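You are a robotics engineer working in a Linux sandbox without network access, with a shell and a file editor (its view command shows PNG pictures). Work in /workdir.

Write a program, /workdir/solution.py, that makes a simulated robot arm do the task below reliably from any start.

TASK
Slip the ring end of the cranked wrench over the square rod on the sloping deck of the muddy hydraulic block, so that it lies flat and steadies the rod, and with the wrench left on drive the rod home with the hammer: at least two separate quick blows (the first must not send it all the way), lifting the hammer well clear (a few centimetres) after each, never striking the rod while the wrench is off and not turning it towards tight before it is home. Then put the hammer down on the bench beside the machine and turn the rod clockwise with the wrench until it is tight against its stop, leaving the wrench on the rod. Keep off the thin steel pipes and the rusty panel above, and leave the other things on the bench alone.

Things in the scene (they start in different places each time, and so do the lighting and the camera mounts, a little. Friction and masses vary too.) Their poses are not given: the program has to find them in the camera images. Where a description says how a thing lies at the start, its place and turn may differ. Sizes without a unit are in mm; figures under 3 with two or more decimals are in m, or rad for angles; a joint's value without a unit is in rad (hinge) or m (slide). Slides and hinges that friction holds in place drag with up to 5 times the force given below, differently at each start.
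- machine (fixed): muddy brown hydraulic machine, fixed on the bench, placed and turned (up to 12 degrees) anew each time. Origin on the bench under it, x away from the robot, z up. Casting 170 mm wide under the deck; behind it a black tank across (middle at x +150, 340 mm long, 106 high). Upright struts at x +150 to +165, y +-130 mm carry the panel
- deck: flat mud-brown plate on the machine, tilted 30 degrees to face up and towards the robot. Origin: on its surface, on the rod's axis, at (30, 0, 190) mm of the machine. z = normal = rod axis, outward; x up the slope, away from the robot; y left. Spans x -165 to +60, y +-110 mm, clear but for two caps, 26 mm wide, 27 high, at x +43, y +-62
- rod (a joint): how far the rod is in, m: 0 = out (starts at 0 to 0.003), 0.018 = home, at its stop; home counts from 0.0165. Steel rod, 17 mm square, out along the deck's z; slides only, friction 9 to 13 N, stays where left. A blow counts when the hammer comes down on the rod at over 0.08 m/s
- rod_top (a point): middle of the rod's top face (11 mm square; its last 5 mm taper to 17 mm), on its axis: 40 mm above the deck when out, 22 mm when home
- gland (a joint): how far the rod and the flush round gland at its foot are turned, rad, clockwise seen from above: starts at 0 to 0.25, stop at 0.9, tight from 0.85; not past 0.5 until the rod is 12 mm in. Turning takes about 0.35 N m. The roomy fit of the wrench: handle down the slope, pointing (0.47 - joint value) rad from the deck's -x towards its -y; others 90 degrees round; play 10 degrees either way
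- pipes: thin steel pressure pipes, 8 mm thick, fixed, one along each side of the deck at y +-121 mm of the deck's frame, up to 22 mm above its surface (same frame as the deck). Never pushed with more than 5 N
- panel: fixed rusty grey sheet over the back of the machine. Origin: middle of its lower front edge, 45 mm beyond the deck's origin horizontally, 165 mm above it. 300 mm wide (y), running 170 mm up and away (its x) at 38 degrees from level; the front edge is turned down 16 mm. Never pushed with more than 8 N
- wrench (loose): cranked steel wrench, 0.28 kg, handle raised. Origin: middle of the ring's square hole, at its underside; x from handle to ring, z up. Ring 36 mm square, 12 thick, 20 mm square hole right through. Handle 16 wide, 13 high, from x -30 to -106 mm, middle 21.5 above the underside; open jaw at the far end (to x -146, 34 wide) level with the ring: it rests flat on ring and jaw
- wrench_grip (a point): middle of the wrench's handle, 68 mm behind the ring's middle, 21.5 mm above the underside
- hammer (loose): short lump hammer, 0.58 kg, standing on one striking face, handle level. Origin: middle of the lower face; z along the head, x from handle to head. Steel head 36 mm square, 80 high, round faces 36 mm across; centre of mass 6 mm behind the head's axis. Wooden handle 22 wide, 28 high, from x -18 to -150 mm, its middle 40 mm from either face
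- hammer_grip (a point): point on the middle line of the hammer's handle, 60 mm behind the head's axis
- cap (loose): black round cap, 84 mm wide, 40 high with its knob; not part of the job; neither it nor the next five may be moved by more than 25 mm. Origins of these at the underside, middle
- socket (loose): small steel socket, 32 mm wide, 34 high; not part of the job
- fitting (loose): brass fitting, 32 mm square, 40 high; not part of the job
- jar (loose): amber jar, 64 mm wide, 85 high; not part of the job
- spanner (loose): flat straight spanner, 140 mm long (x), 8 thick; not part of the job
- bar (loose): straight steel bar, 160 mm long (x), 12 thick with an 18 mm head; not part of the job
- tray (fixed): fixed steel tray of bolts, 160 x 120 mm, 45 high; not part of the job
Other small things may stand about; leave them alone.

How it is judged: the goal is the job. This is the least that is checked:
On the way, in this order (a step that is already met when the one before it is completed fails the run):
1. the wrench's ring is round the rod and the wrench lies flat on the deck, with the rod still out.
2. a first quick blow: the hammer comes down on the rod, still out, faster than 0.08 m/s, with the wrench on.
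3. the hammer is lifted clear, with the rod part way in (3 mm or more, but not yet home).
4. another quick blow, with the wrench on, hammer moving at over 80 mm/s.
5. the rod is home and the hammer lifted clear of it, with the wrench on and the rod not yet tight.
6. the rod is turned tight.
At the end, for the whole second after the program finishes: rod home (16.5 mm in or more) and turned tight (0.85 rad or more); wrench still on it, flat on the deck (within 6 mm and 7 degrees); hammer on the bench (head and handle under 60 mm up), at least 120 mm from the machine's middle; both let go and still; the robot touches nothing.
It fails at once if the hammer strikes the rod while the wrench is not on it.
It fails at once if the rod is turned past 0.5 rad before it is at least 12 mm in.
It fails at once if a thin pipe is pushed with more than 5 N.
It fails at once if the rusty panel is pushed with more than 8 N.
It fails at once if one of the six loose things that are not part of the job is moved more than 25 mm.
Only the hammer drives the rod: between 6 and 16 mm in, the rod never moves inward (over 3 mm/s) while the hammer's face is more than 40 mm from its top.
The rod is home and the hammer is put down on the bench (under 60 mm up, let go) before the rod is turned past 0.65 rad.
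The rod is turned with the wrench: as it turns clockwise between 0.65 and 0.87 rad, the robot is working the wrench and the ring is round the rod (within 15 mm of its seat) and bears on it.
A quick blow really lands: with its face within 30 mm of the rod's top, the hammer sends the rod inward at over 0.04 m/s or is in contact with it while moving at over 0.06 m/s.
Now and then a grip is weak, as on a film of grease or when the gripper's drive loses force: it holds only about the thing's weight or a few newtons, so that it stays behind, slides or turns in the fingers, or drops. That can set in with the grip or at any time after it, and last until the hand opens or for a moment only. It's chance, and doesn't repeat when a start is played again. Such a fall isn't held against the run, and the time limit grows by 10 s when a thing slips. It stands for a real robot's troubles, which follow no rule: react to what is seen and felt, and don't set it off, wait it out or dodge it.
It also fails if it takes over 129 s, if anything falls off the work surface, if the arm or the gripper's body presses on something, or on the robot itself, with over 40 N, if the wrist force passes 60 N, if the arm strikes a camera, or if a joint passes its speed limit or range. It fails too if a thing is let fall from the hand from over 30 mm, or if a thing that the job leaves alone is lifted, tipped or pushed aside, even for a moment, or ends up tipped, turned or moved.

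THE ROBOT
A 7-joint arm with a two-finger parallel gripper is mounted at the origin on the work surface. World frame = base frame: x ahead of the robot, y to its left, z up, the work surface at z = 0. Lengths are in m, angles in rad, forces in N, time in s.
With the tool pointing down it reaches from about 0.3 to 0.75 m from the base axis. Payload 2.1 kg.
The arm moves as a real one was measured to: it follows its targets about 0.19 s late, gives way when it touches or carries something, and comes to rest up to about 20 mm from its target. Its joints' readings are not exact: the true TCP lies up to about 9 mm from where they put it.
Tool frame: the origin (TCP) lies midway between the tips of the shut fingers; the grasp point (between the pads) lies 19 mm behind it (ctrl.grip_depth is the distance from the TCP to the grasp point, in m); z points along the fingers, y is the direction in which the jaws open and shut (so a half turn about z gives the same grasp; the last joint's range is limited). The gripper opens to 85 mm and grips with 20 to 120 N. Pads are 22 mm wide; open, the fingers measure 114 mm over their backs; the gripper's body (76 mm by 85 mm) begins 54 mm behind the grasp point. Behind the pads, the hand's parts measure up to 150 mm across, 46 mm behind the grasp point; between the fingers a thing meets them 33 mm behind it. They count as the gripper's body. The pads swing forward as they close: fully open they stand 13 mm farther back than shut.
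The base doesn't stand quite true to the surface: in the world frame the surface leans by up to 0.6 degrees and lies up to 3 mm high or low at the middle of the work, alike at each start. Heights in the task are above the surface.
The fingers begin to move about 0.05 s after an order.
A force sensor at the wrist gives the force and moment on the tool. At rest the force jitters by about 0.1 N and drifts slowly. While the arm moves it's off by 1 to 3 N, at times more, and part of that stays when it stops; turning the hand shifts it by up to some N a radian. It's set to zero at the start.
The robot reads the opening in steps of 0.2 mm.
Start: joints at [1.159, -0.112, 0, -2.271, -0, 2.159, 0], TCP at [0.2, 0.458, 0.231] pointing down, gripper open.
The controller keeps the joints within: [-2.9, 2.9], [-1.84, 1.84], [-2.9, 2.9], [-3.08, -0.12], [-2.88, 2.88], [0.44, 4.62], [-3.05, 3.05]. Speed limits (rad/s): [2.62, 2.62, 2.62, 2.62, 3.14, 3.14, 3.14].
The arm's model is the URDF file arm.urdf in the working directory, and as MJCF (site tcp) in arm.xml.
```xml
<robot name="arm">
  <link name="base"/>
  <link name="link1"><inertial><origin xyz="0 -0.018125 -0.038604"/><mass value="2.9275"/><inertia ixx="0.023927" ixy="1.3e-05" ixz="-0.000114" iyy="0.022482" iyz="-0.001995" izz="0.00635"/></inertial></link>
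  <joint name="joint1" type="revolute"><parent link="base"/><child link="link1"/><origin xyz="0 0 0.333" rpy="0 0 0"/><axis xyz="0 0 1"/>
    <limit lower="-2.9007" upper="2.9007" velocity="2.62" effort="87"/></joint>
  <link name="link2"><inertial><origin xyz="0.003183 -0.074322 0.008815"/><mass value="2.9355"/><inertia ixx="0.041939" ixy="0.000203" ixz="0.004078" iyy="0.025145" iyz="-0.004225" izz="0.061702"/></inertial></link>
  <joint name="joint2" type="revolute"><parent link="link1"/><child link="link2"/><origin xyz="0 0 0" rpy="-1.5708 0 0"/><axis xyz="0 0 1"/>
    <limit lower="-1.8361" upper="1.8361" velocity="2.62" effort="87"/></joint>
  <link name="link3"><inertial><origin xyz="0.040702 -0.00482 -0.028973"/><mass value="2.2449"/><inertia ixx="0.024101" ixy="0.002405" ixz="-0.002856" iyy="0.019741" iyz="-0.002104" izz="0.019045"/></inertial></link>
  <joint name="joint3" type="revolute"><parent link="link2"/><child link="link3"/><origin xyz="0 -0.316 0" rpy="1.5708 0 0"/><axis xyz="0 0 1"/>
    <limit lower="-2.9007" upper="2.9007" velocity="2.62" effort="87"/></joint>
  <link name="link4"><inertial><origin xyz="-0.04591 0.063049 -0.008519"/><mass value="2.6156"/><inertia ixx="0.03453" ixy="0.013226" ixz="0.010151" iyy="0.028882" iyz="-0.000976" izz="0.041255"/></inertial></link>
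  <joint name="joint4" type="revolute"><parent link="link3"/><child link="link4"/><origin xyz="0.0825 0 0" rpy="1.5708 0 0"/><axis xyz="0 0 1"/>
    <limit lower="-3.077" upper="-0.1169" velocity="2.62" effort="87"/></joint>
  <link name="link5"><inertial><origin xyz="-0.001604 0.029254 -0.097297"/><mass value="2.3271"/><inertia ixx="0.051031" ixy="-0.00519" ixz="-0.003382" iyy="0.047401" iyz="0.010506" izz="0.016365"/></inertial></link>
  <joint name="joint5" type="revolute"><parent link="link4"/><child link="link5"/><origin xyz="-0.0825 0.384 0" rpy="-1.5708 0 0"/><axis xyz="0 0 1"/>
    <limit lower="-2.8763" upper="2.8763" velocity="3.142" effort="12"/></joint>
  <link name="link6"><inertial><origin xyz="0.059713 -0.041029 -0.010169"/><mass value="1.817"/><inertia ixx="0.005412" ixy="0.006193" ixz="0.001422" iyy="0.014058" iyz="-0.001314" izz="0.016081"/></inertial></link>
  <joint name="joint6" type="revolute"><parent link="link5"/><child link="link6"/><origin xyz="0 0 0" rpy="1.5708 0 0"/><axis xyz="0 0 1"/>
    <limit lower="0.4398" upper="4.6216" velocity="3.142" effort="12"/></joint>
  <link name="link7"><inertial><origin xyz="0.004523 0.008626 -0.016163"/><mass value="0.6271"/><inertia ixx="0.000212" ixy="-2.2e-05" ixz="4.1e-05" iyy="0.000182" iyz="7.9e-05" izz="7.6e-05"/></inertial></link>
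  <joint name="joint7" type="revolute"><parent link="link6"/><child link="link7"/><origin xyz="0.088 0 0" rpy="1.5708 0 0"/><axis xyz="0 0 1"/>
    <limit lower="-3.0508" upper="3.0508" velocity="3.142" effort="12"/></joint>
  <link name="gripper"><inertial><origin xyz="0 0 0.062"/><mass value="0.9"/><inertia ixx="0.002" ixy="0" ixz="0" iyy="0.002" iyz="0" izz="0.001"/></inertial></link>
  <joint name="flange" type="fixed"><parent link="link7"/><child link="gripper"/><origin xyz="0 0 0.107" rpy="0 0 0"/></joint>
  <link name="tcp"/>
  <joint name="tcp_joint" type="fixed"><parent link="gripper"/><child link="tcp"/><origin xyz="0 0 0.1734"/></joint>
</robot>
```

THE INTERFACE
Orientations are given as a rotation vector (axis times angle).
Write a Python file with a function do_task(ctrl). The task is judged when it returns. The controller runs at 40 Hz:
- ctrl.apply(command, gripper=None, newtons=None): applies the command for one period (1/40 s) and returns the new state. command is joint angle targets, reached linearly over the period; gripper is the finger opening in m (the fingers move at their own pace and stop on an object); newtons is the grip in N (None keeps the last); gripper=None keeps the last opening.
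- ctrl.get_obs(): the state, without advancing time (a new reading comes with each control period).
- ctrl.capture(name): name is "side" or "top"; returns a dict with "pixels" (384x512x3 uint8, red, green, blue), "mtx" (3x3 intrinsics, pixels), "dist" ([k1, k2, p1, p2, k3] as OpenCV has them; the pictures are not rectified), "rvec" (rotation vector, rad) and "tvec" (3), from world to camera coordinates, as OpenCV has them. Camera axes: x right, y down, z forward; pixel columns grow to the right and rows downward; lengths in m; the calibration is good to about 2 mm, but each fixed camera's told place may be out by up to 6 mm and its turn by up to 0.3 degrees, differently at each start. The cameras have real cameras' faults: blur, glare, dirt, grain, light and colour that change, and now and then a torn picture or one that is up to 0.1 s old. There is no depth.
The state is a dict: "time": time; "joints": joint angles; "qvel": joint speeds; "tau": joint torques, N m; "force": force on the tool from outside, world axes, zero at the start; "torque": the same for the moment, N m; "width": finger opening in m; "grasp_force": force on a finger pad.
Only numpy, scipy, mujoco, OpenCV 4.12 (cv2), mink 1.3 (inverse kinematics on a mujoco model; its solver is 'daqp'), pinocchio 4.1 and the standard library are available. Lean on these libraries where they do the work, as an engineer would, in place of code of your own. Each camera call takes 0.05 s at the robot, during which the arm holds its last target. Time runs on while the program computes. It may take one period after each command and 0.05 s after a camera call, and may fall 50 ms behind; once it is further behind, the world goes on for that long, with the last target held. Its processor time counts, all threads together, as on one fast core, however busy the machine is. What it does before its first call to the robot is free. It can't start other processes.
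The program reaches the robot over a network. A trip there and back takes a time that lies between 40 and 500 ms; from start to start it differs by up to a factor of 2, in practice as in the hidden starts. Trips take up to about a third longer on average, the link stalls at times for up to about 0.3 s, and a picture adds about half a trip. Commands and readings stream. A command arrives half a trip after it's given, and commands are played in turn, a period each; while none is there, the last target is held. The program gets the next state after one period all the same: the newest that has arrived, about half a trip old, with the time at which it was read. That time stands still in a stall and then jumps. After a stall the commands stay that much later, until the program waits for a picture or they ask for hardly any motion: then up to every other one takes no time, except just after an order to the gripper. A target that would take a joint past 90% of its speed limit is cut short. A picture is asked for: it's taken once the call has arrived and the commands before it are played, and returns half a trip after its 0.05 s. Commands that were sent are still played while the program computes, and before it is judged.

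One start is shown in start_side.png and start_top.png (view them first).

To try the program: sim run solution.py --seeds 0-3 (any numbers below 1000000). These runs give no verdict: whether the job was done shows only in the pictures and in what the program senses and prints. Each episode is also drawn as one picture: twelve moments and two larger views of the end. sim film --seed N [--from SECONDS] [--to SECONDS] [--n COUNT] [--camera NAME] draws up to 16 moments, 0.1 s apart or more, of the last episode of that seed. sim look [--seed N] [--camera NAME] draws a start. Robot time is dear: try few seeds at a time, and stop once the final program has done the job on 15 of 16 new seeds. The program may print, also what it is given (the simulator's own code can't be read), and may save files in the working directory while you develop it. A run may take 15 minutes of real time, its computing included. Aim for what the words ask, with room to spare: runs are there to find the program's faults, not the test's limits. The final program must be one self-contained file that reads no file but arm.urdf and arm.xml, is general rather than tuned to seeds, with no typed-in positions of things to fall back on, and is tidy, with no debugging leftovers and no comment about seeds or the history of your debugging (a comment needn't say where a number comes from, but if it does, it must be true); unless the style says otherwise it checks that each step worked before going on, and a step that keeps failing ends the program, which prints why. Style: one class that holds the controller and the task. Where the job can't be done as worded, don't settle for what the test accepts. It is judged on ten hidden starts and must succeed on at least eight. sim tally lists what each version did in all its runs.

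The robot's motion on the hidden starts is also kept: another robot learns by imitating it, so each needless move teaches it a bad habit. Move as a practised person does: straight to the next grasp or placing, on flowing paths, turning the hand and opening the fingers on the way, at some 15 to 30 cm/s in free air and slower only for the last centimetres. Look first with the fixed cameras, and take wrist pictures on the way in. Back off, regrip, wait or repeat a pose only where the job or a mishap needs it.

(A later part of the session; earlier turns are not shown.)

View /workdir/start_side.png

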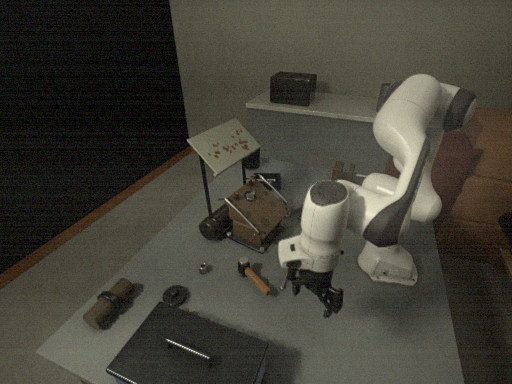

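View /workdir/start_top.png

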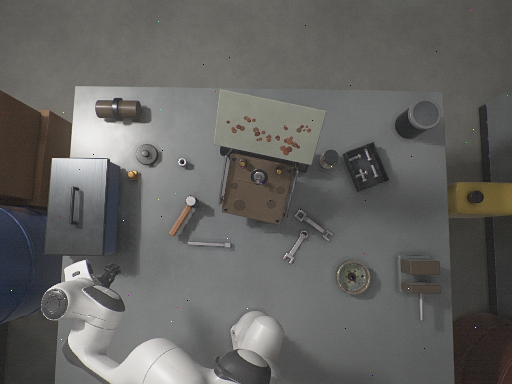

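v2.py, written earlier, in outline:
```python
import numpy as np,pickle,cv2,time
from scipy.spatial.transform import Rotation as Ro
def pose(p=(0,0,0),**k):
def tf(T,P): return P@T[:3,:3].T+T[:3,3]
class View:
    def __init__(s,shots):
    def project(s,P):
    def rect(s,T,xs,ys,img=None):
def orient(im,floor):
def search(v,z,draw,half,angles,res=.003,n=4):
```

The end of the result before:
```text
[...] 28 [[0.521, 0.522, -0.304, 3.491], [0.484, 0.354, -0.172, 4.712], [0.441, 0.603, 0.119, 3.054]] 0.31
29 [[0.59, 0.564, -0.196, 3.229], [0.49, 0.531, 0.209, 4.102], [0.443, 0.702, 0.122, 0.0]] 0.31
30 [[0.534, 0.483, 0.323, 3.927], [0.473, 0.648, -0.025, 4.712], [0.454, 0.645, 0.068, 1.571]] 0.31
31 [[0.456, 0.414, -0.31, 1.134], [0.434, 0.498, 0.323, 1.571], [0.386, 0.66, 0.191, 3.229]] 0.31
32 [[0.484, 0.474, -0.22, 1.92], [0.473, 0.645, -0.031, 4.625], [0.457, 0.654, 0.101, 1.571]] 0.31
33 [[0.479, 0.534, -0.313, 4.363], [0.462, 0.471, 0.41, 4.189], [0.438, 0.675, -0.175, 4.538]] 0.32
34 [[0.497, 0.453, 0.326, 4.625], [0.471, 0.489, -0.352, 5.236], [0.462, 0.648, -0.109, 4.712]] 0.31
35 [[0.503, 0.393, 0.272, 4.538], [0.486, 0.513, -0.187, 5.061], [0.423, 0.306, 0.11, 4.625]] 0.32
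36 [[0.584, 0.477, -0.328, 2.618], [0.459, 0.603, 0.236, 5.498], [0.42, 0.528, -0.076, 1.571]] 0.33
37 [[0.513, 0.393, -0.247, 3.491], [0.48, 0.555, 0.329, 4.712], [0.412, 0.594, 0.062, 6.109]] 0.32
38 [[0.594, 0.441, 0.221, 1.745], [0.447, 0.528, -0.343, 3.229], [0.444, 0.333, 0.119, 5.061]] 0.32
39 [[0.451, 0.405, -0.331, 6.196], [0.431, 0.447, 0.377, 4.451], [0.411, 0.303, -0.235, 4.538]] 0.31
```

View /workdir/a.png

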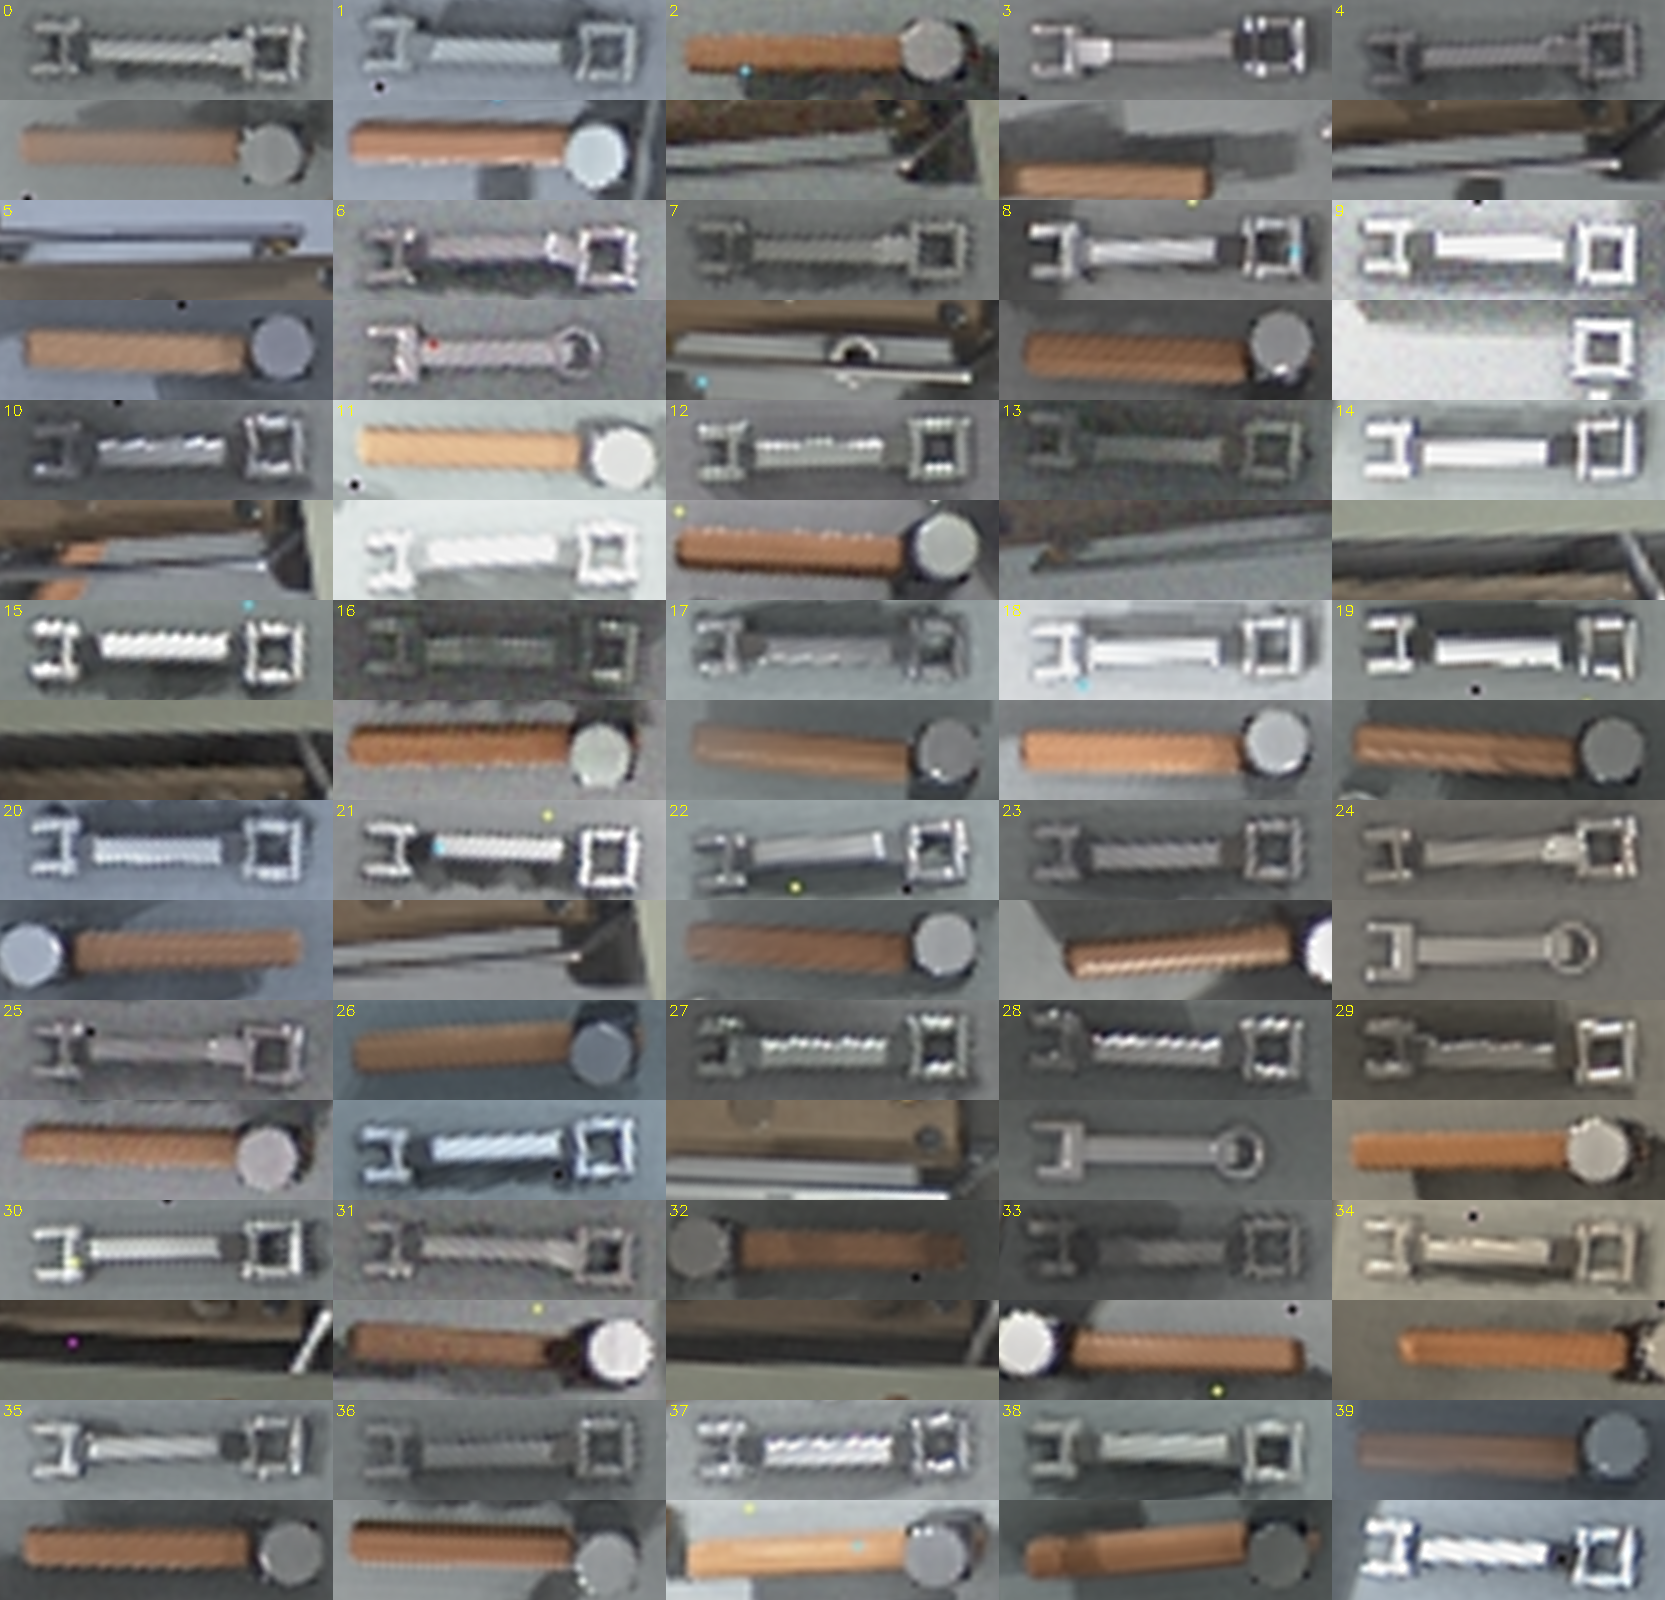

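```bash
cd /workdir; cat > v3.py <<'E'
from v2 import *
from scipy.optimize import minimize
acc=[];accs=[];PP=[]
for s in range(40):
    D=pickle.load(open(f'data/s{s}.pkl','rb'));v=View(D['top'])
    w=(v.img[...,0]-v.img[...,1])/(v.img.sum(2)+30);w-=np.median(w[100:300,100:400])
    b=cv2.blur(w.clip(-1,.03),(55,55))[130:260,190:330];i,j=np.unravel_index(b.argmax(),b.shape)
    r=v.R.T@np.linalg.solve(v.K,[j+190,i+130,1]);c=v.eye+r*(.164-v.eye[2])/r[2]
    xs=np.arange(-.174,.07,.002);ys=np.arange(-.119,.12,.002);X,Y=np.meshgrid(xs,ys);t=((X>-.165)&(X<.06)&(abs(Y)<.11)&(np.hypot(X,Y)>.028))*1.
    P=lambda x:pose((x[0]/1e3,x[1]/1e3,.19),z=x[2]/100,y=-np.pi/6)
    x0=np.array([c[0]*1e3+45,c[1]*1e3,0])
    o=minimize(lambda x:-np.corrcoef(v.rect(P(x),xs,ys,w).ravel(),t.ravel())[0,1],x0,method='Nelder-Mead',options=dict(initial_simplex=x0+np.vstack([np.zeros(3),8*np.eye(3)]),xatol=.05))
    print(s,o.x.round(1),round(o.fun,2));PP.append(P(o.x))
    acc.append(v.rect(P(o.x),np.arange(-.18,.08,.00025),np.arange(.14,-.14,-.00025)))
im=np.mean(acc,0);im=((im-30)*2).clip(0,255)[...,::-1].astype(np.uint8).copy()
ws=[]
for s in [0,1,3,6,7,8,9,10,12,14,15,18,19,20,21,23,24,27,28,29,30,34,35,36,37,38]:
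    D=pickle.load(open(f'data/s{s}.pkl','rb'));v=View(D['top']);c=search(v,.015,W,.09,np.arange(144)*np.pi/72,res=.002)[0]
    ws.append(v.rect(pose((c[1],c[2],.015),z=c[3]),np.arange(-.1,.1,.00025),np.arange(-.03,.03,.00025)))
w=((np.mean(ws,0)-60)*2).clip(0,255)[...,::-1].astype(np.uint8)
cv2.imwrite('a.png',np.vstack([im,np.pad(w,((0,0),(0,im.shape[1]-w.shape[1]),(0,0)))]))
E
python v3.py | paste - - - -
```

View /workdir/a.png

```text
0 [647.2  78.2 -19.7] -0.75	1 [580.1  72.6  17.4] -0.79	2 [597.1  83.9 -16.8] -0.8	3 [596.5  77.1   4. ] -0.83
4 [633.7  70.2 -17.4] -0.85	5 [664.   12.7  -9. ] -0.79	6 [505.3 -72.   -5.8] -0.66	7 [580.3 140.2 -10.8] -0.84
8 [590.6 -63.9  11.6] -0.86	9 [655.4  58.5  11.5] -0.67	10 [526.9  47.6 -15.1] -0.79	11 [655.7  13.8 -19.2] -0.81
12 [633.6  61.6 -13.1] -0.79	13 [611.7  17.5 -10. ] -0.66	14 [585.1  67.4  14.7] -0.8	15 [555.6  -6.1 -18.2] -0.79
16 [644.6 -99.1  -6.4] -0.74	17 [622.2 -87.7  -5.4] -0.87	18 [650.2  50.4 -17.1] -0.85	19 [522.4 -70.6 -17. ] -0.86
20 [ 607.5 -111.5    1.1] -0.85	21 [596.9  39.9 -16.6] -0.84	22 [632.7  51.6   5.6] -0.84	23 [636.8 -36.  -15.9] -0.86
24 [6.427e+02 1.180e+01 4.000e-01] -0.86	25 [536.8  52.5  -5.8] -0.72	26 [582.1  69.9   7.6] -0.82	27 [629.3  96.4  -7.1] -0.85
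28 [601.4 -16.6 -18.5] -0.86	29 [663.5 -13.3  -9.1] -0.87	30 [540.7  10.1   4.6] -0.8	31 [665.   53.1  -1. ] -0.75
32 [545.2  11.8  -7.7] -0.84	33 [575.7 -70.8  -9.9] -0.85	34 [540.3 -23.1   6. ] -0.83	35 [667.6 -23.8  18.3] -0.84
36 [673.1 -13.3  -4.4] -0.83	37 [585.5 -55.4   8. ] -0.86	38 [514.7 -80.    5.8] -0.81	39 [505.1 -86.5  -7. ] -0.68
```

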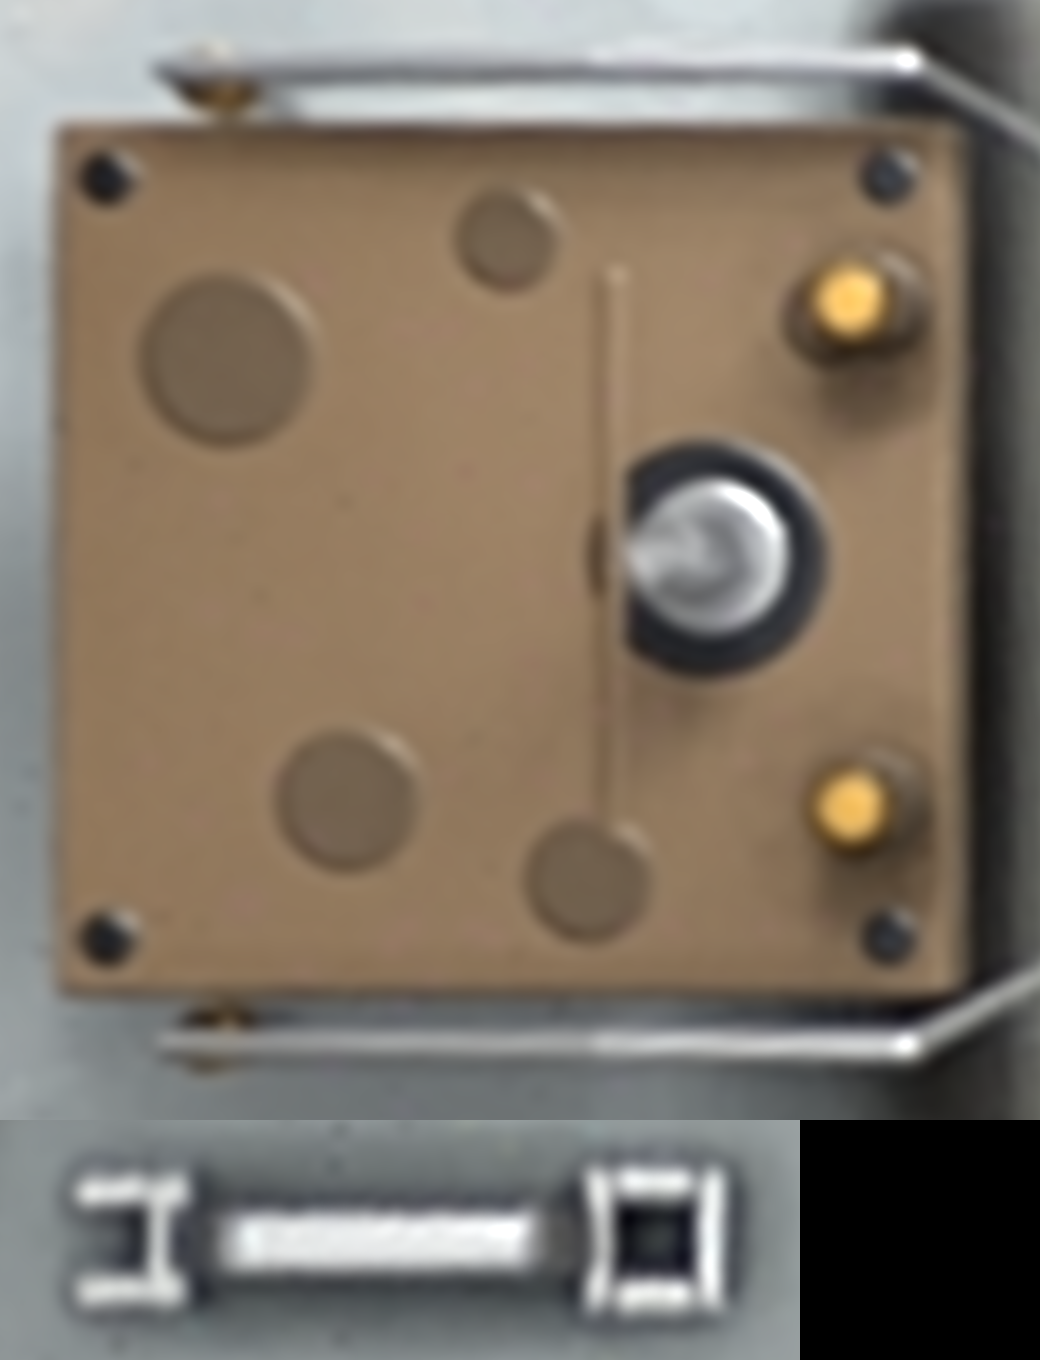

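```bash
cd /workdir; cat > part1.py <<'E'
"""Put the wrench on the rod, hammer the rod home, and turn it tight.

Things are found by drawing their known shapes into the camera pictures and
comparing.  The soft arm is steered through an inverse model of its springs and
friction, so that it follows closely and still gives way on contact.
"""
from collections import deque
from types import SimpleNamespace

import cv2
import mink
import mujoco
import numpy as np
from scipy.spatial import cKDTree
from scipy.spatial.transform import Rotation

cv2.setNumThreads(1)
MM = 1e-3
DT = 1 / 40


# ---------------------------------------------------------------- geometry

def frame(position=(0, 0, 0), **turns):
    """4x4 pose from a position and turns about its own axes, in the order given."""
    pose = np.eye(4)
    pose[:3, 3] = position
    for axis, angle in turns.items():
        turn = cv2.Rodrigues(np.eye(3)["xyz".index(axis)] * angle)[0]
        pose[:3, :3] = pose[:3, :3] @ turn
    return pose


def carry(pose, points):
    return np.asarray(points) @ pose[:3, :3].T + pose[:3, 3]


def between(base, pose):
    """The pose as seen from the base frame."""
    return np.linalg.solve(base, pose)


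def heading(pose):
    return np.arctan2(pose[1, 0], pose[0, 0])


def wrap(angle):
    return (angle + np.pi) % (2 * np.pi) - np.pi


# ------------------------------------------------- shapes (sizes in mm)

def prism(paint, outline, low, high):
    """Faces (corners, paint) of an upright prism; heights may differ per corner."""
    count = len(outline)
    bottom, top = (np.c_[outline, np.broadcast_to(z, count)] * MM for z in (low, high))
    if np.array_equal(bottom, top):
        return [(top, paint)]
    sides = [np.array([bottom[i - 1], bottom[i], top[i], top[i - 1]]) for i in range(count)]
    return [(corners, paint) for corners in [bottom[::-1], *sides, top]]


def box(paint, x0, x1, y0, y1, low, high):
    return prism(paint, [(x0, y0), (x1, y0), (x1, y1), (x0, y1)], low, high)


def disc(paint, x, y, radius, low, high, corners=12):
    turn = (np.arange(corners) + 0.25) * 2 * np.pi / corners
    return prism(paint, np.c_[x + radius * np.cos(turn), y + radius * np.sin(turn)], low, high)


def shape(faces, up=(0, 0, 1)):
    """Faces in drawing order; those of one paint that face alike share a patch."""
    faces = sorted(faces, key=lambda face: round(face[0].mean(0) @ up, 6))
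    normals = np.array([np.cross(c[1] - c[0], c[2] - c[1]) for c, _ in faces])
    keys = [(paint, np.argmax(np.r_[n, -n])) for (_, paint), n in zip(faces, normals)]
    patches = sorted(set(keys))
    return SimpleNamespace(
        points=np.vstack([corners for corners, _ in faces]),
        starts=np.cumsum([0] + [len(corners) for corners, _ in faces]),
        normals=normals, patches=patches, labels=[patches.index(k) + 1 for k in keys])


RING_FACES = (box("steel", -18, -10, -10, 10, 0, 12) + box("steel", 10, 18, -10, 10, 0, 12)
              + box("steel", -18, 18, -18, -10, 0, 12) + box("steel", -18, 18, 10, 18, 0, 12)
              + box("neck", -30, -18, -8, 8, [15, 0, 0, 15], [28, 12, 12, 28]))
WRENCH_FACES = (RING_FACES + box("shank", -106, -30, -8, 8, 15, 28)
                + box("heel", -119, -106, -8, 8, [0, 15, 15, 0], [12, 28, 28, 12])
                + box("steel", -128, -119, -9, 9, 0, 12)
                + box("steel", -146, -117, -17, -9, 0, 12) + box("steel", -146, -117, 9, 17, 0, 12))
HAMMER_FACES = (disc("face", 0, 0, 18, 0, 8) + box("head", -18, 18, -18, 18, 8, 26)
                + box("head", -18, 18, -18, 18, 26, 53) + box("head", -18, 18, -18, 18, 53, 72)
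                + disc("face", 0, 0, 18, 72, 80) + box("wood", -150, -18, -11, 11, 26, 54))
DECK_FACES = (box("deck", -165, 60, -110, 110, 0, 0) + disc("seal", 0, 0, 30, 0, 0, 24)
              + box("deck", -27, -21, -72, 72, 0, 0) + disc("gland", 0, 0, 20, 0, 0, 24)
              + disc("mud", -120, 50, 22, 0, 0) + disc("mud", -50, 80, 13, 0, 0)
              + disc("mud", -90, -60, 18, 0, 0) + disc("mud", -30, -80, 16, 0, 0)
              + [face for x in (-150, 45) for y in (-95, 95) for face in disc("bolt", x, y, 7, 1, 1)]
              + [face for y in (-62, 62)
                 for face in disc("cap", 43, y, 13, 0, 18) + disc("brass", 43, y, 9, 18, 27)])
WRENCH = shape(WRENCH_FACES)
HAMMER = shape(HAMMER_FACES)
DECK = shape(DECK_FACES + disc("rod", 0, 0, 9.5, 0, 38))


# ------------------------------------------------------------------ vision

def make_view(shots, shift=np.zeros(3)):
    """The mean of some pictures, with the camera's told place moved by shift."""
    rgb = np.mean([shot["pixels"] for shot in shots], axis=0, dtype=np.float32)
    around = np.uint8([[1, 1, 1], [1, 0, 1], [1, 1, 1]])
    rgb = np.clip(rgb, cv2.erode(rgb, around) - 8, cv2.dilate(rgb, around) + 8)  # dead pixels
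    log = np.log(rgb + 20)
    shot = shots[0]
    rotation = cv2.Rodrigues(shot["rvec"])[0]
    tvec = shot["tvec"] - rotation @ shift
    return SimpleNamespace(
        rgb=rgb, light=log @ np.float32([0.3, 0.5, 0.2]), warmth=log @ np.float32([1, -0.6, -0.4]),
        mtx=shot["mtx"], dist=shot["dist"], rvec=shot["rvec"], tvec=tvec,
        rotation=rotation, eye=-rotation.T @ tvec)


def project(view, points):
    points = np.reshape(points, (-1, 3)).astype(float)
    return cv2.projectPoints(points, view.rvec, view.tvec, view.mtx, view.dist)[0][:, 0]


def unproject(view, pixel, height):
    """The point at this height that the pixel looks at."""
    flat = cv2.undistortPoints(np.float64([[pixel]]), view.mtx, view.dist)[0, 0]
    ray = view.rotation.T @ np.r_[flat, 1]
    return view.eye + ray * (height - view.eye[2]) / ray[2]


def across(view, point):
    """Two unit vectors (rows) square to the line of sight to the point."""
    return np.linalg.svd([point - view.eye])[2][1:]


def window(view, points, margin):
    """Corner and size of the part of the picture round these points."""
    pixels = project(view, points)
    limit = np.array(view.light.shape[::-1])
    corner = np.clip(np.floor(pixels.min(0)) - margin, 0, limit - 2).astype(int)
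    return corner, np.clip(np.ceil(pixels.max(0)) + margin + 1, corner + 2, limit).astype(int) - corner


def crop(image, corner, size):
    return image[corner[1]:corner[1] + size[1], corner[0]:corner[0] + size[0]]


def draw(view, model, pose, corner, size, fine=4):
    """The share of each pixel in a window that each patch of the model covers."""
    points = carry(pose, model.points)
    pixels = np.int32(((project(view, points) - corner + 0.5) * fine - 0.5) * 16 + 0.5)
    sight = view.eye - points[model.starts[:-1]]
    labels = np.zeros((size[1] * fine, size[0] * fine), np.uint8)
    for i in np.flatnonzero(np.sum(model.normals @ pose[:3, :3].T * sight, axis=1) > 0):
        cv2.fillConvexPoly(labels, pixels[model.starts[i]:model.starts[i + 1]], model.labels[i], shift=4)
    layers = [cv2.resize(cv2.compare(labels, i + 1, cv2.CMP_EQ), tuple(size), interpolation=cv2.INTER_AREA)
              for i in range(len(model.patches))]
    return np.dstack(layers).astype(np.float32) / 255


def band(image, low, high):
    return cv2.GaussianBlur(image, (0, 0), low) - cv2.GaussianBlur(image, (0, 0), high)


def steel_cue(image):
    """Fine detail at even contrast, so that steel shows in shade as in glare."""
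    detail = band(image, 0.5, 1.6)
    return detail / np.sqrt(cv2.GaussianBlur(detail ** 2, (0, 0), 3) + 0.03 ** 2)


def colour_cue(image):
    return cv2.GaussianBlur(image, (0, 0), 0.8)


def search(view, image, cue, model, tone, poses, reach):
    """Slide the model's picture up to reach pixels from each pose: (score, pose), best first."""
    image = cue(image)
    tones = np.float32([tone(*patch) for patch in model.patches])
    found = []
    for pose in poses:
        points = carry(pose, model.points)
        corner, size = window(view, points, 4)
        start, extent = window(view, points, 4 + reach)
        template = cue(draw(view, model, pose, corner, size, fine=3) @ tones)
        scores = cv2.matchTemplate(crop(image, start, extent), template, cv2.TM_CCOEFF)
        _, score, _, peak = cv2.minMaxLoc(scores / (template.var() * template.size + 1e-9))
        middle = points.mean(0)
        seen = unproject(view, project(view, middle)[0] + start + peak - corner, middle[2])
        found.append((score, frame(seen - middle) @ pose))
    return sorted(found, key=lambda match: -match[0])


def fit(view, model, place, count, region=None, margin=3, rounds=8):
    """Refine the count numbers of place(), which are about mm, from zero.

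    Each patch takes whatever colour suits it best.  Returns the numbers and the
    share of the picture's detail round the region that the model explains.
    """
    x = np.zeros(count)
    outline = carry(place(x), model.points if region is None else region)
    corner, size = window(view, outline, 7)
    mask = np.zeros(size[::-1], np.uint8)
    cv2.fillConvexPoly(mask, cv2.convexHull(np.int32(project(view, outline) - corner + 0.5)), 1)
    mask = cv2.dilate(mask, None, iterations=margin) > 0
    channels = np.dstack([crop(view.light, corner, size), 2.5 * crop(view.warmth, corner, size)])
    seen = band(channels, 0.6, 3)[mask].astype(float)

    def misfit(x):
        layers = band(draw(view, model, place(x), corner, size), 0.75, 3)[mask].astype(float)
        gram = layers.T @ layers + 0.02 * np.eye(layers.shape[1])
        return (layers @ np.linalg.solve(gram, layers.T @ seen) - seen).ravel()

    error = misfit(x)
    for turn in range(rounds):
        probe = 0.9 * (-1) ** turn
        slopes = np.array([(misfit(x + probe * axis) - error) / probe for axis in np.eye(count)])
        step = np.clip(-np.linalg.lstsq(slopes.T, error, rcond=None)[0], -2, 2)
        trials = [(x, error)] + [(x + gain * step, misfit(x + gain * step)) for gain in (1, 2.5)]
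        best, error = min(trials, key=lambda trial: trial[1] @ trial[1])
        x, moved = best, np.abs(best - x).max()
        if turn and moved < 0.15:
            break
    return x, 1 - error @ error / (np.sum(seen ** 2) + 1e-9)


def fit_level(view, model, pose, **options):
    """Refine a pose's level position and its turn about the vertical: (quality, pose)."""
    middle = carry(pose, model.points).mean(0)

    def place(x):
        return frame(middle + (x[0] * MM, x[1] * MM, 0), z=x[2] / 70) @ frame(-middle) @ pose

    x, quality = fit(view, model, place, 3, **options)
    return quality, place(x)


def sight(view, model, pose, **options):
    """What one camera says of the model's shift from the pose: two axes, the shift along them, quality."""
    axes = across(view, pose[:3, 3])
    x, quality = fit(view, model, lambda x: frame(x @ axes * MM) @ pose, 2, **options)
    return axes, x * MM, quality


def warm_share(view):
    """0 on the grey bench, up to 1 on brown and orange things."""
    warmth = cv2.GaussianBlur(view.warmth, (0, 0), 0.7)
    grey = np.median(crop(warmth, *window(view, REACH, 0)))
    return np.clip((warmth - grey) / 0.15, -0.2, 1)


def wrench_tone(paint, facing):
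    return 0.4 if facing == 2 and paint in ("steel", "shank") else -0.1


REACH = np.array([(x, y, 0) for x in (0.25, 0.75) for y in (-0.5, 0.5)])
DECK_INSIDE = np.array([(x, y, 0) for x in (-158, 54) for y in (-102, 102)]) * MM


def bench_poses(turns):
    """Poses of every turn in the middle of the left and right halves of the arm's reach."""
    return [frame(REACH.mean(0) + (0, y / 2, 0), z=turn)
            for y in REACH[:2, 1] for turn in np.arange(turns) * 2 * np.pi / turns]


def find_deck(top, side):
    """The deck's pose, and the shift of each camera that makes it see the deck there."""
    def tone(paint, _):
        return paint in ("deck", "mud", "cap", "brass")

    poses = [frame(REACH.mean(0) + (0, 0, 0.19), z=turn, y=-np.pi / 6)
             for turn in np.radians(np.arange(-12, 13, 4))]
    pose = search(top, warm_share(top), colour_cue, DECK, tone, poses, 80)[0][1]
    quality, pose = fit_level(top, DECK, pose, region=DECK_INSIDE, margin=0)
    marks = {"seal": -0.4, "bolt": -0.4, "gland": 0.3, "brass": 0.3, "mud": -0.1}
    rough = search(side, side.light, steel_cue, DECK, lambda paint, _: marks.get(paint, 0), [pose], 7)[0][1]
    side_axes, shift, side_quality = sight(side, DECK, rough, region=DECK_INSIDE * (1, 0.8, 1), margin=0)
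    sights = {"top": (across(top, pose[:3, 3]), pose[:3, 3].copy()),
              "side": (side_axes, rough[:3, 3] + shift @ side_axes)}
    rows = np.vstack([axes for axes, _ in sights.values()] + [[0, 0, 3]])
    values = np.hstack([axes @ point for axes, point in sights.values()] + [3 * pose[2, 3]])
    pose[:3, 3] = np.linalg.lstsq(rows, values, rcond=None)[0]
    shifts = {name: axes.T @ axes @ (pose[:3, 3] - point) for name, (axes, point) in sights.items()}
    return (quality, side_quality), pose, shifts


def blank(view, image, solids, fill):
    """The image with the outlines of these point sets painted over."""
    mask = np.zeros(image.shape, np.uint8)
    for points in solids:
        cv2.fillConvexPoly(mask, cv2.convexHull(np.int32(project(view, points) + 0.5)), 1)
    return np.where(mask > 0, fill, image).astype(np.float32)


def lattice(xs, ys, zs, step=1000):
    """Points (m) filling a box given in mm; by default just its corners."""
    axes = [np.linspace(a, b, int(np.ceil((b - a) / step)) + 1) for a, b in (xs, ys, zs)]
    return np.stack(np.meshgrid(*axes), axis=-1).reshape(-1, 3) * MM


def machine_parts(deck, step=1000):
    """Points on the deck, the pipes, the panel with its lip, and the tank."""
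    level = deck @ frame(y=np.pi / 6)
    edge = level @ frame((0.045, 0, 0.165))
    return [carry(deck, lattice((-168, 63), (-113, 113), (0, 0), step)),
            carry(deck, lattice((-140, 60), (-125, -117), (22, 22), step)),
            carry(deck, lattice((-140, 60), (117, 125), (22, 22), step)),
            carry(edge @ frame(y=-np.radians(38)), lattice((0, 170), (-150, 150), (0, 0), step)),
            carry(edge, lattice((0, 0), (-150, 150), (-16, 0), step)),
            carry(level, lattice((67, 173), (-170, 170), (-120, -84), step))]


def find_hammer(top, deck):
    image = blank(top, warm_share(top), machine_parts(deck), 0)
    found = search(top, image, colour_cue, HAMMER, lambda paint, _: paint == "wood", bench_poses(48), 62)
    score, pose = found[0]
    fits = [fit_level(top, HAMMER, p) for p in (pose, pose @ frame((-0.168, 0, 0), z=np.pi))]
    return score, sorted(fits, key=lambda m: -m[0])


def find_wrench(top, deck, hammer):
    solids = machine_parts(deck) + [carry(hammer, HAMMER.points)]
    image = blank(top, top.light, solids, cv2.GaussianBlur(top.light, (0, 0), 4))
    found = search(top, image, steel_cue, WRENCH, wrench_tone, bench_poses(72), 62)
    return found
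E
cat > t1.py <<'E'
from part1 import *
import pickle,time,sys
np.set_printoptions(precision=2,suppress=True,linewidth=170)
R={}
for s in range(40):
    D=pickle.load(open(f'data/s{s}.pkl','rb'));t0=time.process_time()
    top,side=make_view(D['top'][:1]),make_view(D['side'][:1])
    q,deck,sh=find_deck(top,side);t1=time.process_time()
    top=make_view(D['top'][:1],sh['top'])
    sc,f=find_hammer(top,deck);t2=time.process_time()
    w=find_wrench(top,deck,f[0][1]);t3=time.process_time()
    o=[x for x in w if np.linalg.norm(x[1][:3,3]-w[0][1][:3,3])>.03][0]
    a=fit_level(top,WRENCH,w[0][1]);b=fit_level(top,WRENCH,o[1])
    lv=deck@frame(y=np.pi/6);R[s]=(deck,f[0][1],a[1])
    print(s,np.array(q),(sh['top']*1e3).round(),(sh['side']*1e3).round(),'H %.2f %.2f %.2f'%(sc,f[0][0],f[1][0]),'W %.2f %.2f | %.2f %.2f'%(w[0][0],o[0],a[0],b[0]),np.array([t1-t0,t2-t1,t3-t2]),carry(between(lv,f[0][1]),[-.055,0,0])[:2],carry(between(lv,a[1]),[-.068,0,0])[:2])
pickle.dump(R,open('data/poses.pkl','wb'))
E
OMP_NUM_THREADS=1 python t1.py
```

```text
0 [0.69 0.77] [-4.  2. -1.] [ 4. -2.  5.] H 0.90 0.74 0.73 W 0.49 0.38 | 0.54 0.45 [0.2  0.2  0.19] [-0.21  0.11] [-0.15 -0.43]
1 [0.71 0.73] [ 1. -1.  0.] [-1.  1. -2.] H 1.00 0.74 0.70 W 0.55 0.52 | 0.70 0.63 [0.18 0.17 0.19] [0.03 0.22] [-0.21 -0.27]
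2 [0.52 0.73] [1. 2. 0.] [-1. -2.  2.] H 1.04 0.75 0.71 W 0.40 0.33 | 0.34 0.30 [0.21 0.21 0.19] [-0.14  0.14] [ 0.03 -0.27]
3 [0.6  0.64] [0. 1. 0.] [-0. -1.  1.] H 0.98 0.80 0.53 W 0.41 0.37 | 0.53 0.53 [0.14 0.18 0.19] [-0.19  0.3 ] [-0.18 -0.33]
4 [0.68 0.53] [1. 3. 0.] [-1. -3.  4.] H 0.97 0.70 0.58 W 0.37 0.36 | 0.39 0.35 [0.21 0.16 0.19] [-0.21  0.16] [ 0.01 -0.47]
5 [0.66 0.73] [0. 1. 0.] [-0. -1.  1.] H 0.99 0.89 0.79 W 0.62 0.53 | 0.61 0.53 [0.16 0.19 0.19] [-0.19 -0.19] [-0.13  0.26]
6 [0.47 0.68] [1. 1. 0.] [-1. -1.  2.] H 1.12 0.83 0.71 W 0.57 0.47 | 0.54 0.50 [0.15 0.2  0.18] [-0.07 -0.32] [0.04 0.46]
7 [0.62 0.77] [2. 2. 1.] [-2. -2.  1.] H 1.04 0.77 0.49 W 0.46 0.35 | 0.43 0.38 [0.24 0.19 0.19] [-0.09  0.22] [-0.05 -0.56]
8 [0.67 0.68] [-2. -1. -0.] [ 2.  1. -0.] H 1.05 0.88 0.76 W 0.64 0.48 | 0.64 0.40 [0.13 0.16 0.18] [-0.12 -0.31] [-0.01  0.43]
9 [0.4  0.67] [-4.  4. -1.] [ 4. -4.  8.] H 1.06 0.76 0.70 W 0.63 0.49 | 0.63 0.46 [0.16 0.21 0.18] [-0.15 -0.38] [-0.19  0.33]
10 [0.62 0.69] [-0.  3.  0.] [ 0. -3.  5.] H 0.78 0.57 0.43 W 0.70 0.64 | 0.69 0.62 [0.2  0.21 0.19] [-0.08  0.19] [-0.05 -0.29]
11 [0.67 0.74] [5. 2. 1.] [-5. -2. -2.] H 0.98 0.93 0.86 W 0.50 0.49 | 0.61 0.53 [0.21 0.2  0.18] [-0.19 -0.31] [-0.17  0.19]
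12 [0.7  0.76] [2. 1. 0.] [-2. -1.  0.] H 1.05 0.77 0.66 W 0.74 0.65 | 0.68 0.57 [0.12 0.19 0.18] [-0.24  0.32] [-0.11 -0.41]
13 [0.41 0.76] [-4. -0. -1.] [4. 0. 2.] H 1.00 0.76 0.64 W 0.56 0.47 | 0.50 0.43 [0.17 0.22 0.18] [-0.27  0.24] [-0.05 -0.24]
14 [0.68 0.72] [ 2. -0.  0.] [-2.  0. -1.] H 1.03 0.89 0.81 W 0.71 0.56 | 0.76 0.58 [0.23 0.19 0.19] [-0.11 -0.21] [0.03 0.31]
15 [0.66 0.58] [-2.  1. -0.] [ 2. -1.  2.] H 1.07 0.91 0.75 W 0.76 0.64 | 0.80 0.71 [0.18 0.19 0.19] [-0.07 -0.27] [-0.09  0.25]
16 [0.43 0.75] [5. 1. 1.] [-5. -1. -1.] H 1.01 0.83 0.77 W 0.57 0.50 | 0.42 0.34 [0.19 0.22 0.19] [-0.13  0.32] [-0.16 -0.16]
17 [0.68 0.64] [ 3. -1.  1.] [-3.  1. -4.] H 0.97 0.83 0.75 W 0.48 0.44 | 0.40 0.47 [0.2  0.18 0.19] [-0.16 -0.25] [-0.09  0.35]
18 [0.62 0.69] [-1.  3. -0.] [ 1. -3.  4.] H 1.03 0.91 0.81 W 0.57 0.49 | 0.62 0.45 [0.18 0.18 0.19] [-0.11 -0.35] [-0.2   0.19]
19 [0.61 0.75] [ 1. -1.  0.] [-1.  1. -2.] H 1.06 0.88 0.81 W 0.70 0.60 | 0.75 0.69 [0.19 0.18 0.19] [-0.1  -0.21] [-0.12  0.37]
20 [0.67 0.71] [3. 2. 0.] [-3. -2.  1.] H 1.09 0.89 0.76 W 0.76 0.58 | 0.71 0.61 [0.2  0.19 0.19] [-0.17 -0.19] [-0.22  0.31]
21 [0.68 0.6 ] [-7. -1. -1.] [7. 1. 4.] H 1.04 0.90 0.81 W 0.62 0.49 | 0.76 0.66 [0.21 0.18 0.19] [-0.06 -0.26] [-0.11  0.25]
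22 [0.74 0.74] [-1.  1. -0.] [ 1. -1.  2.] H 0.96 0.89 0.76 W 0.53 0.42 | 0.56 0.35 [0.19 0.23 0.19] [-0.19 -0.29] [-0.12  0.34]
23 [0.7  0.79] [-0.  3. -0.] [ 0. -3.  4.] H 0.97 0.77 0.49 W 0.65 0.52 | 0.64 0.59 [0.22 0.2  0.19] [-0.22  0.44] [-0.12 -0.31]
24 [0.66 0.76] [ 2. -2.  0.] [-2.  2. -4.] H 1.03 0.76 0.59 W 0.49 0.37 | 0.64 0.48 [0.16 0.19 0.19] [-0.12  0.25] [-0.24 -0.22]
25 [0.54 0.76] [1. 1. 0.] [-1. -1.  1.] H 0.99 0.79 0.73 W 0.44 0.40 | 0.50 0.31 [0.18 0.18 0.19] [-0.15  0.24] [-0.05 -0.45]
26 [0.6  0.65] [4. 2. 1.] [-4. -2.  0.] H 1.08 0.91 0.85 W 0.63 0.52 | 0.78 0.65 [0.19 0.22 0.19] [-0.26 -0.42] [-0.11  0.26]
27 [0.69 0.77] [-4.  2. -1.] [ 4. -2.  5.] H 1.04 0.85 0.59 W 0.68 0.65 | 0.67 0.62 [0.18 0.18 0.18] [-0.23  0.25] [-0.02 -0.3 ]
28 [0.7  0.71] [-0.  1. -0.] [ 0. -1.  2.] H 1.08 0.77 0.64 W 0.59 0.51 | 0.75 0.68 [0.21 0.17 0.18] [-0.15  0.33] [-0.02 -0.29]
29 [0.64 0.7 ] [-2.  3. -0.] [ 2. -3.  6.] H 1.06 0.83 0.73 W 0.69 0.63 | 0.73 0.59 [0.24 0.19 0.18] [-0.16  0.2 ] [-0.08 -0.19]
30 [0.64 0.74] [5. 1. 1.] [-5. -1. -1.] H 0.99 0.90 0.85 W 0.59 0.46 | 0.70 0.55 [0.19 0.19 0.19] [-0.12 -0.24] [-0.04  0.32]
31 [0.43 0.75] [-5. -2. -1.] [5. 2. 2.] H 0.98 0.70 0.53 W 0.39 0.35 | 0.49 0.39 [0.19 0.21 0.19] [-0.17  0.27] [-0.25 -0.37]
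32 [0.63 0.73] [ 1. -1.  0.] [-1.  1. -2.] H 1.06 0.90 0.81 W 0.58 0.48 | 0.69 0.59 [0.15 0.2  0.18] [-0.05 -0.25] [-0.08  0.41]
33 [0.67 0.71] [-2.  2. -0.] [ 2. -2.  5.] H 1.10 0.87 0.55 W 0.56 0.45 | 0.54 0.42 [0.2  0.21 0.19] [-0.14  0.47] [-0.02 -0.24]
34 [0.62 0.61] [-1.  1. -0.] [ 1. -1.  2.] H 1.09 0.92 0.77 W 0.57 0.44 | 0.47 0.38 [0.2  0.17 0.18] [-0.06 -0.35] [-0.06  0.36]
35 [0.65 0.7 ] [-3.  2. -1.] [ 3. -2.  6.] H 1.05 0.91 0.85 W 0.53 0.41 | 0.60 0.42 [0.17 0.18 0.19] [-0.18 -0.14] [-0.22  0.34]
36 [0.65 0.71] [1. 1. 0.] [-1. -1.  0.] H 1.00 0.76 0.65 W 0.61 0.49 | 0.50 0.46 [0.15 0.22 0.18] [-0.08  0.23] [-0.18 -0.32]
37 [0.65 0.68] [0. 0. 0.] [-0. -0. -0.] H 0.98 0.73 0.56 W 0.61 0.57 | 0.64 0.59 [0.11 0.18 0.19] [-0.    0.37] [-0.2  -0.17]
38 [0.63 0.74] [-3. -0. -0.] [3. 0. 1.] H 0.96 0.85 0.82 W 0.70 0.60 | 0.69 0.59 [0.15 0.19 0.19] [-0.02 -0.25] [-0.05  0.3 ]
39 [0.61 0.61] [1. 1. 0.] [-1. -1.  0.] H 0.98 0.90 0.78 W 0.55 0.43 | 0.71 0.50 [0.17 0.18 0.18] [-0.07 -0.24] [-0.09  0.46]
```

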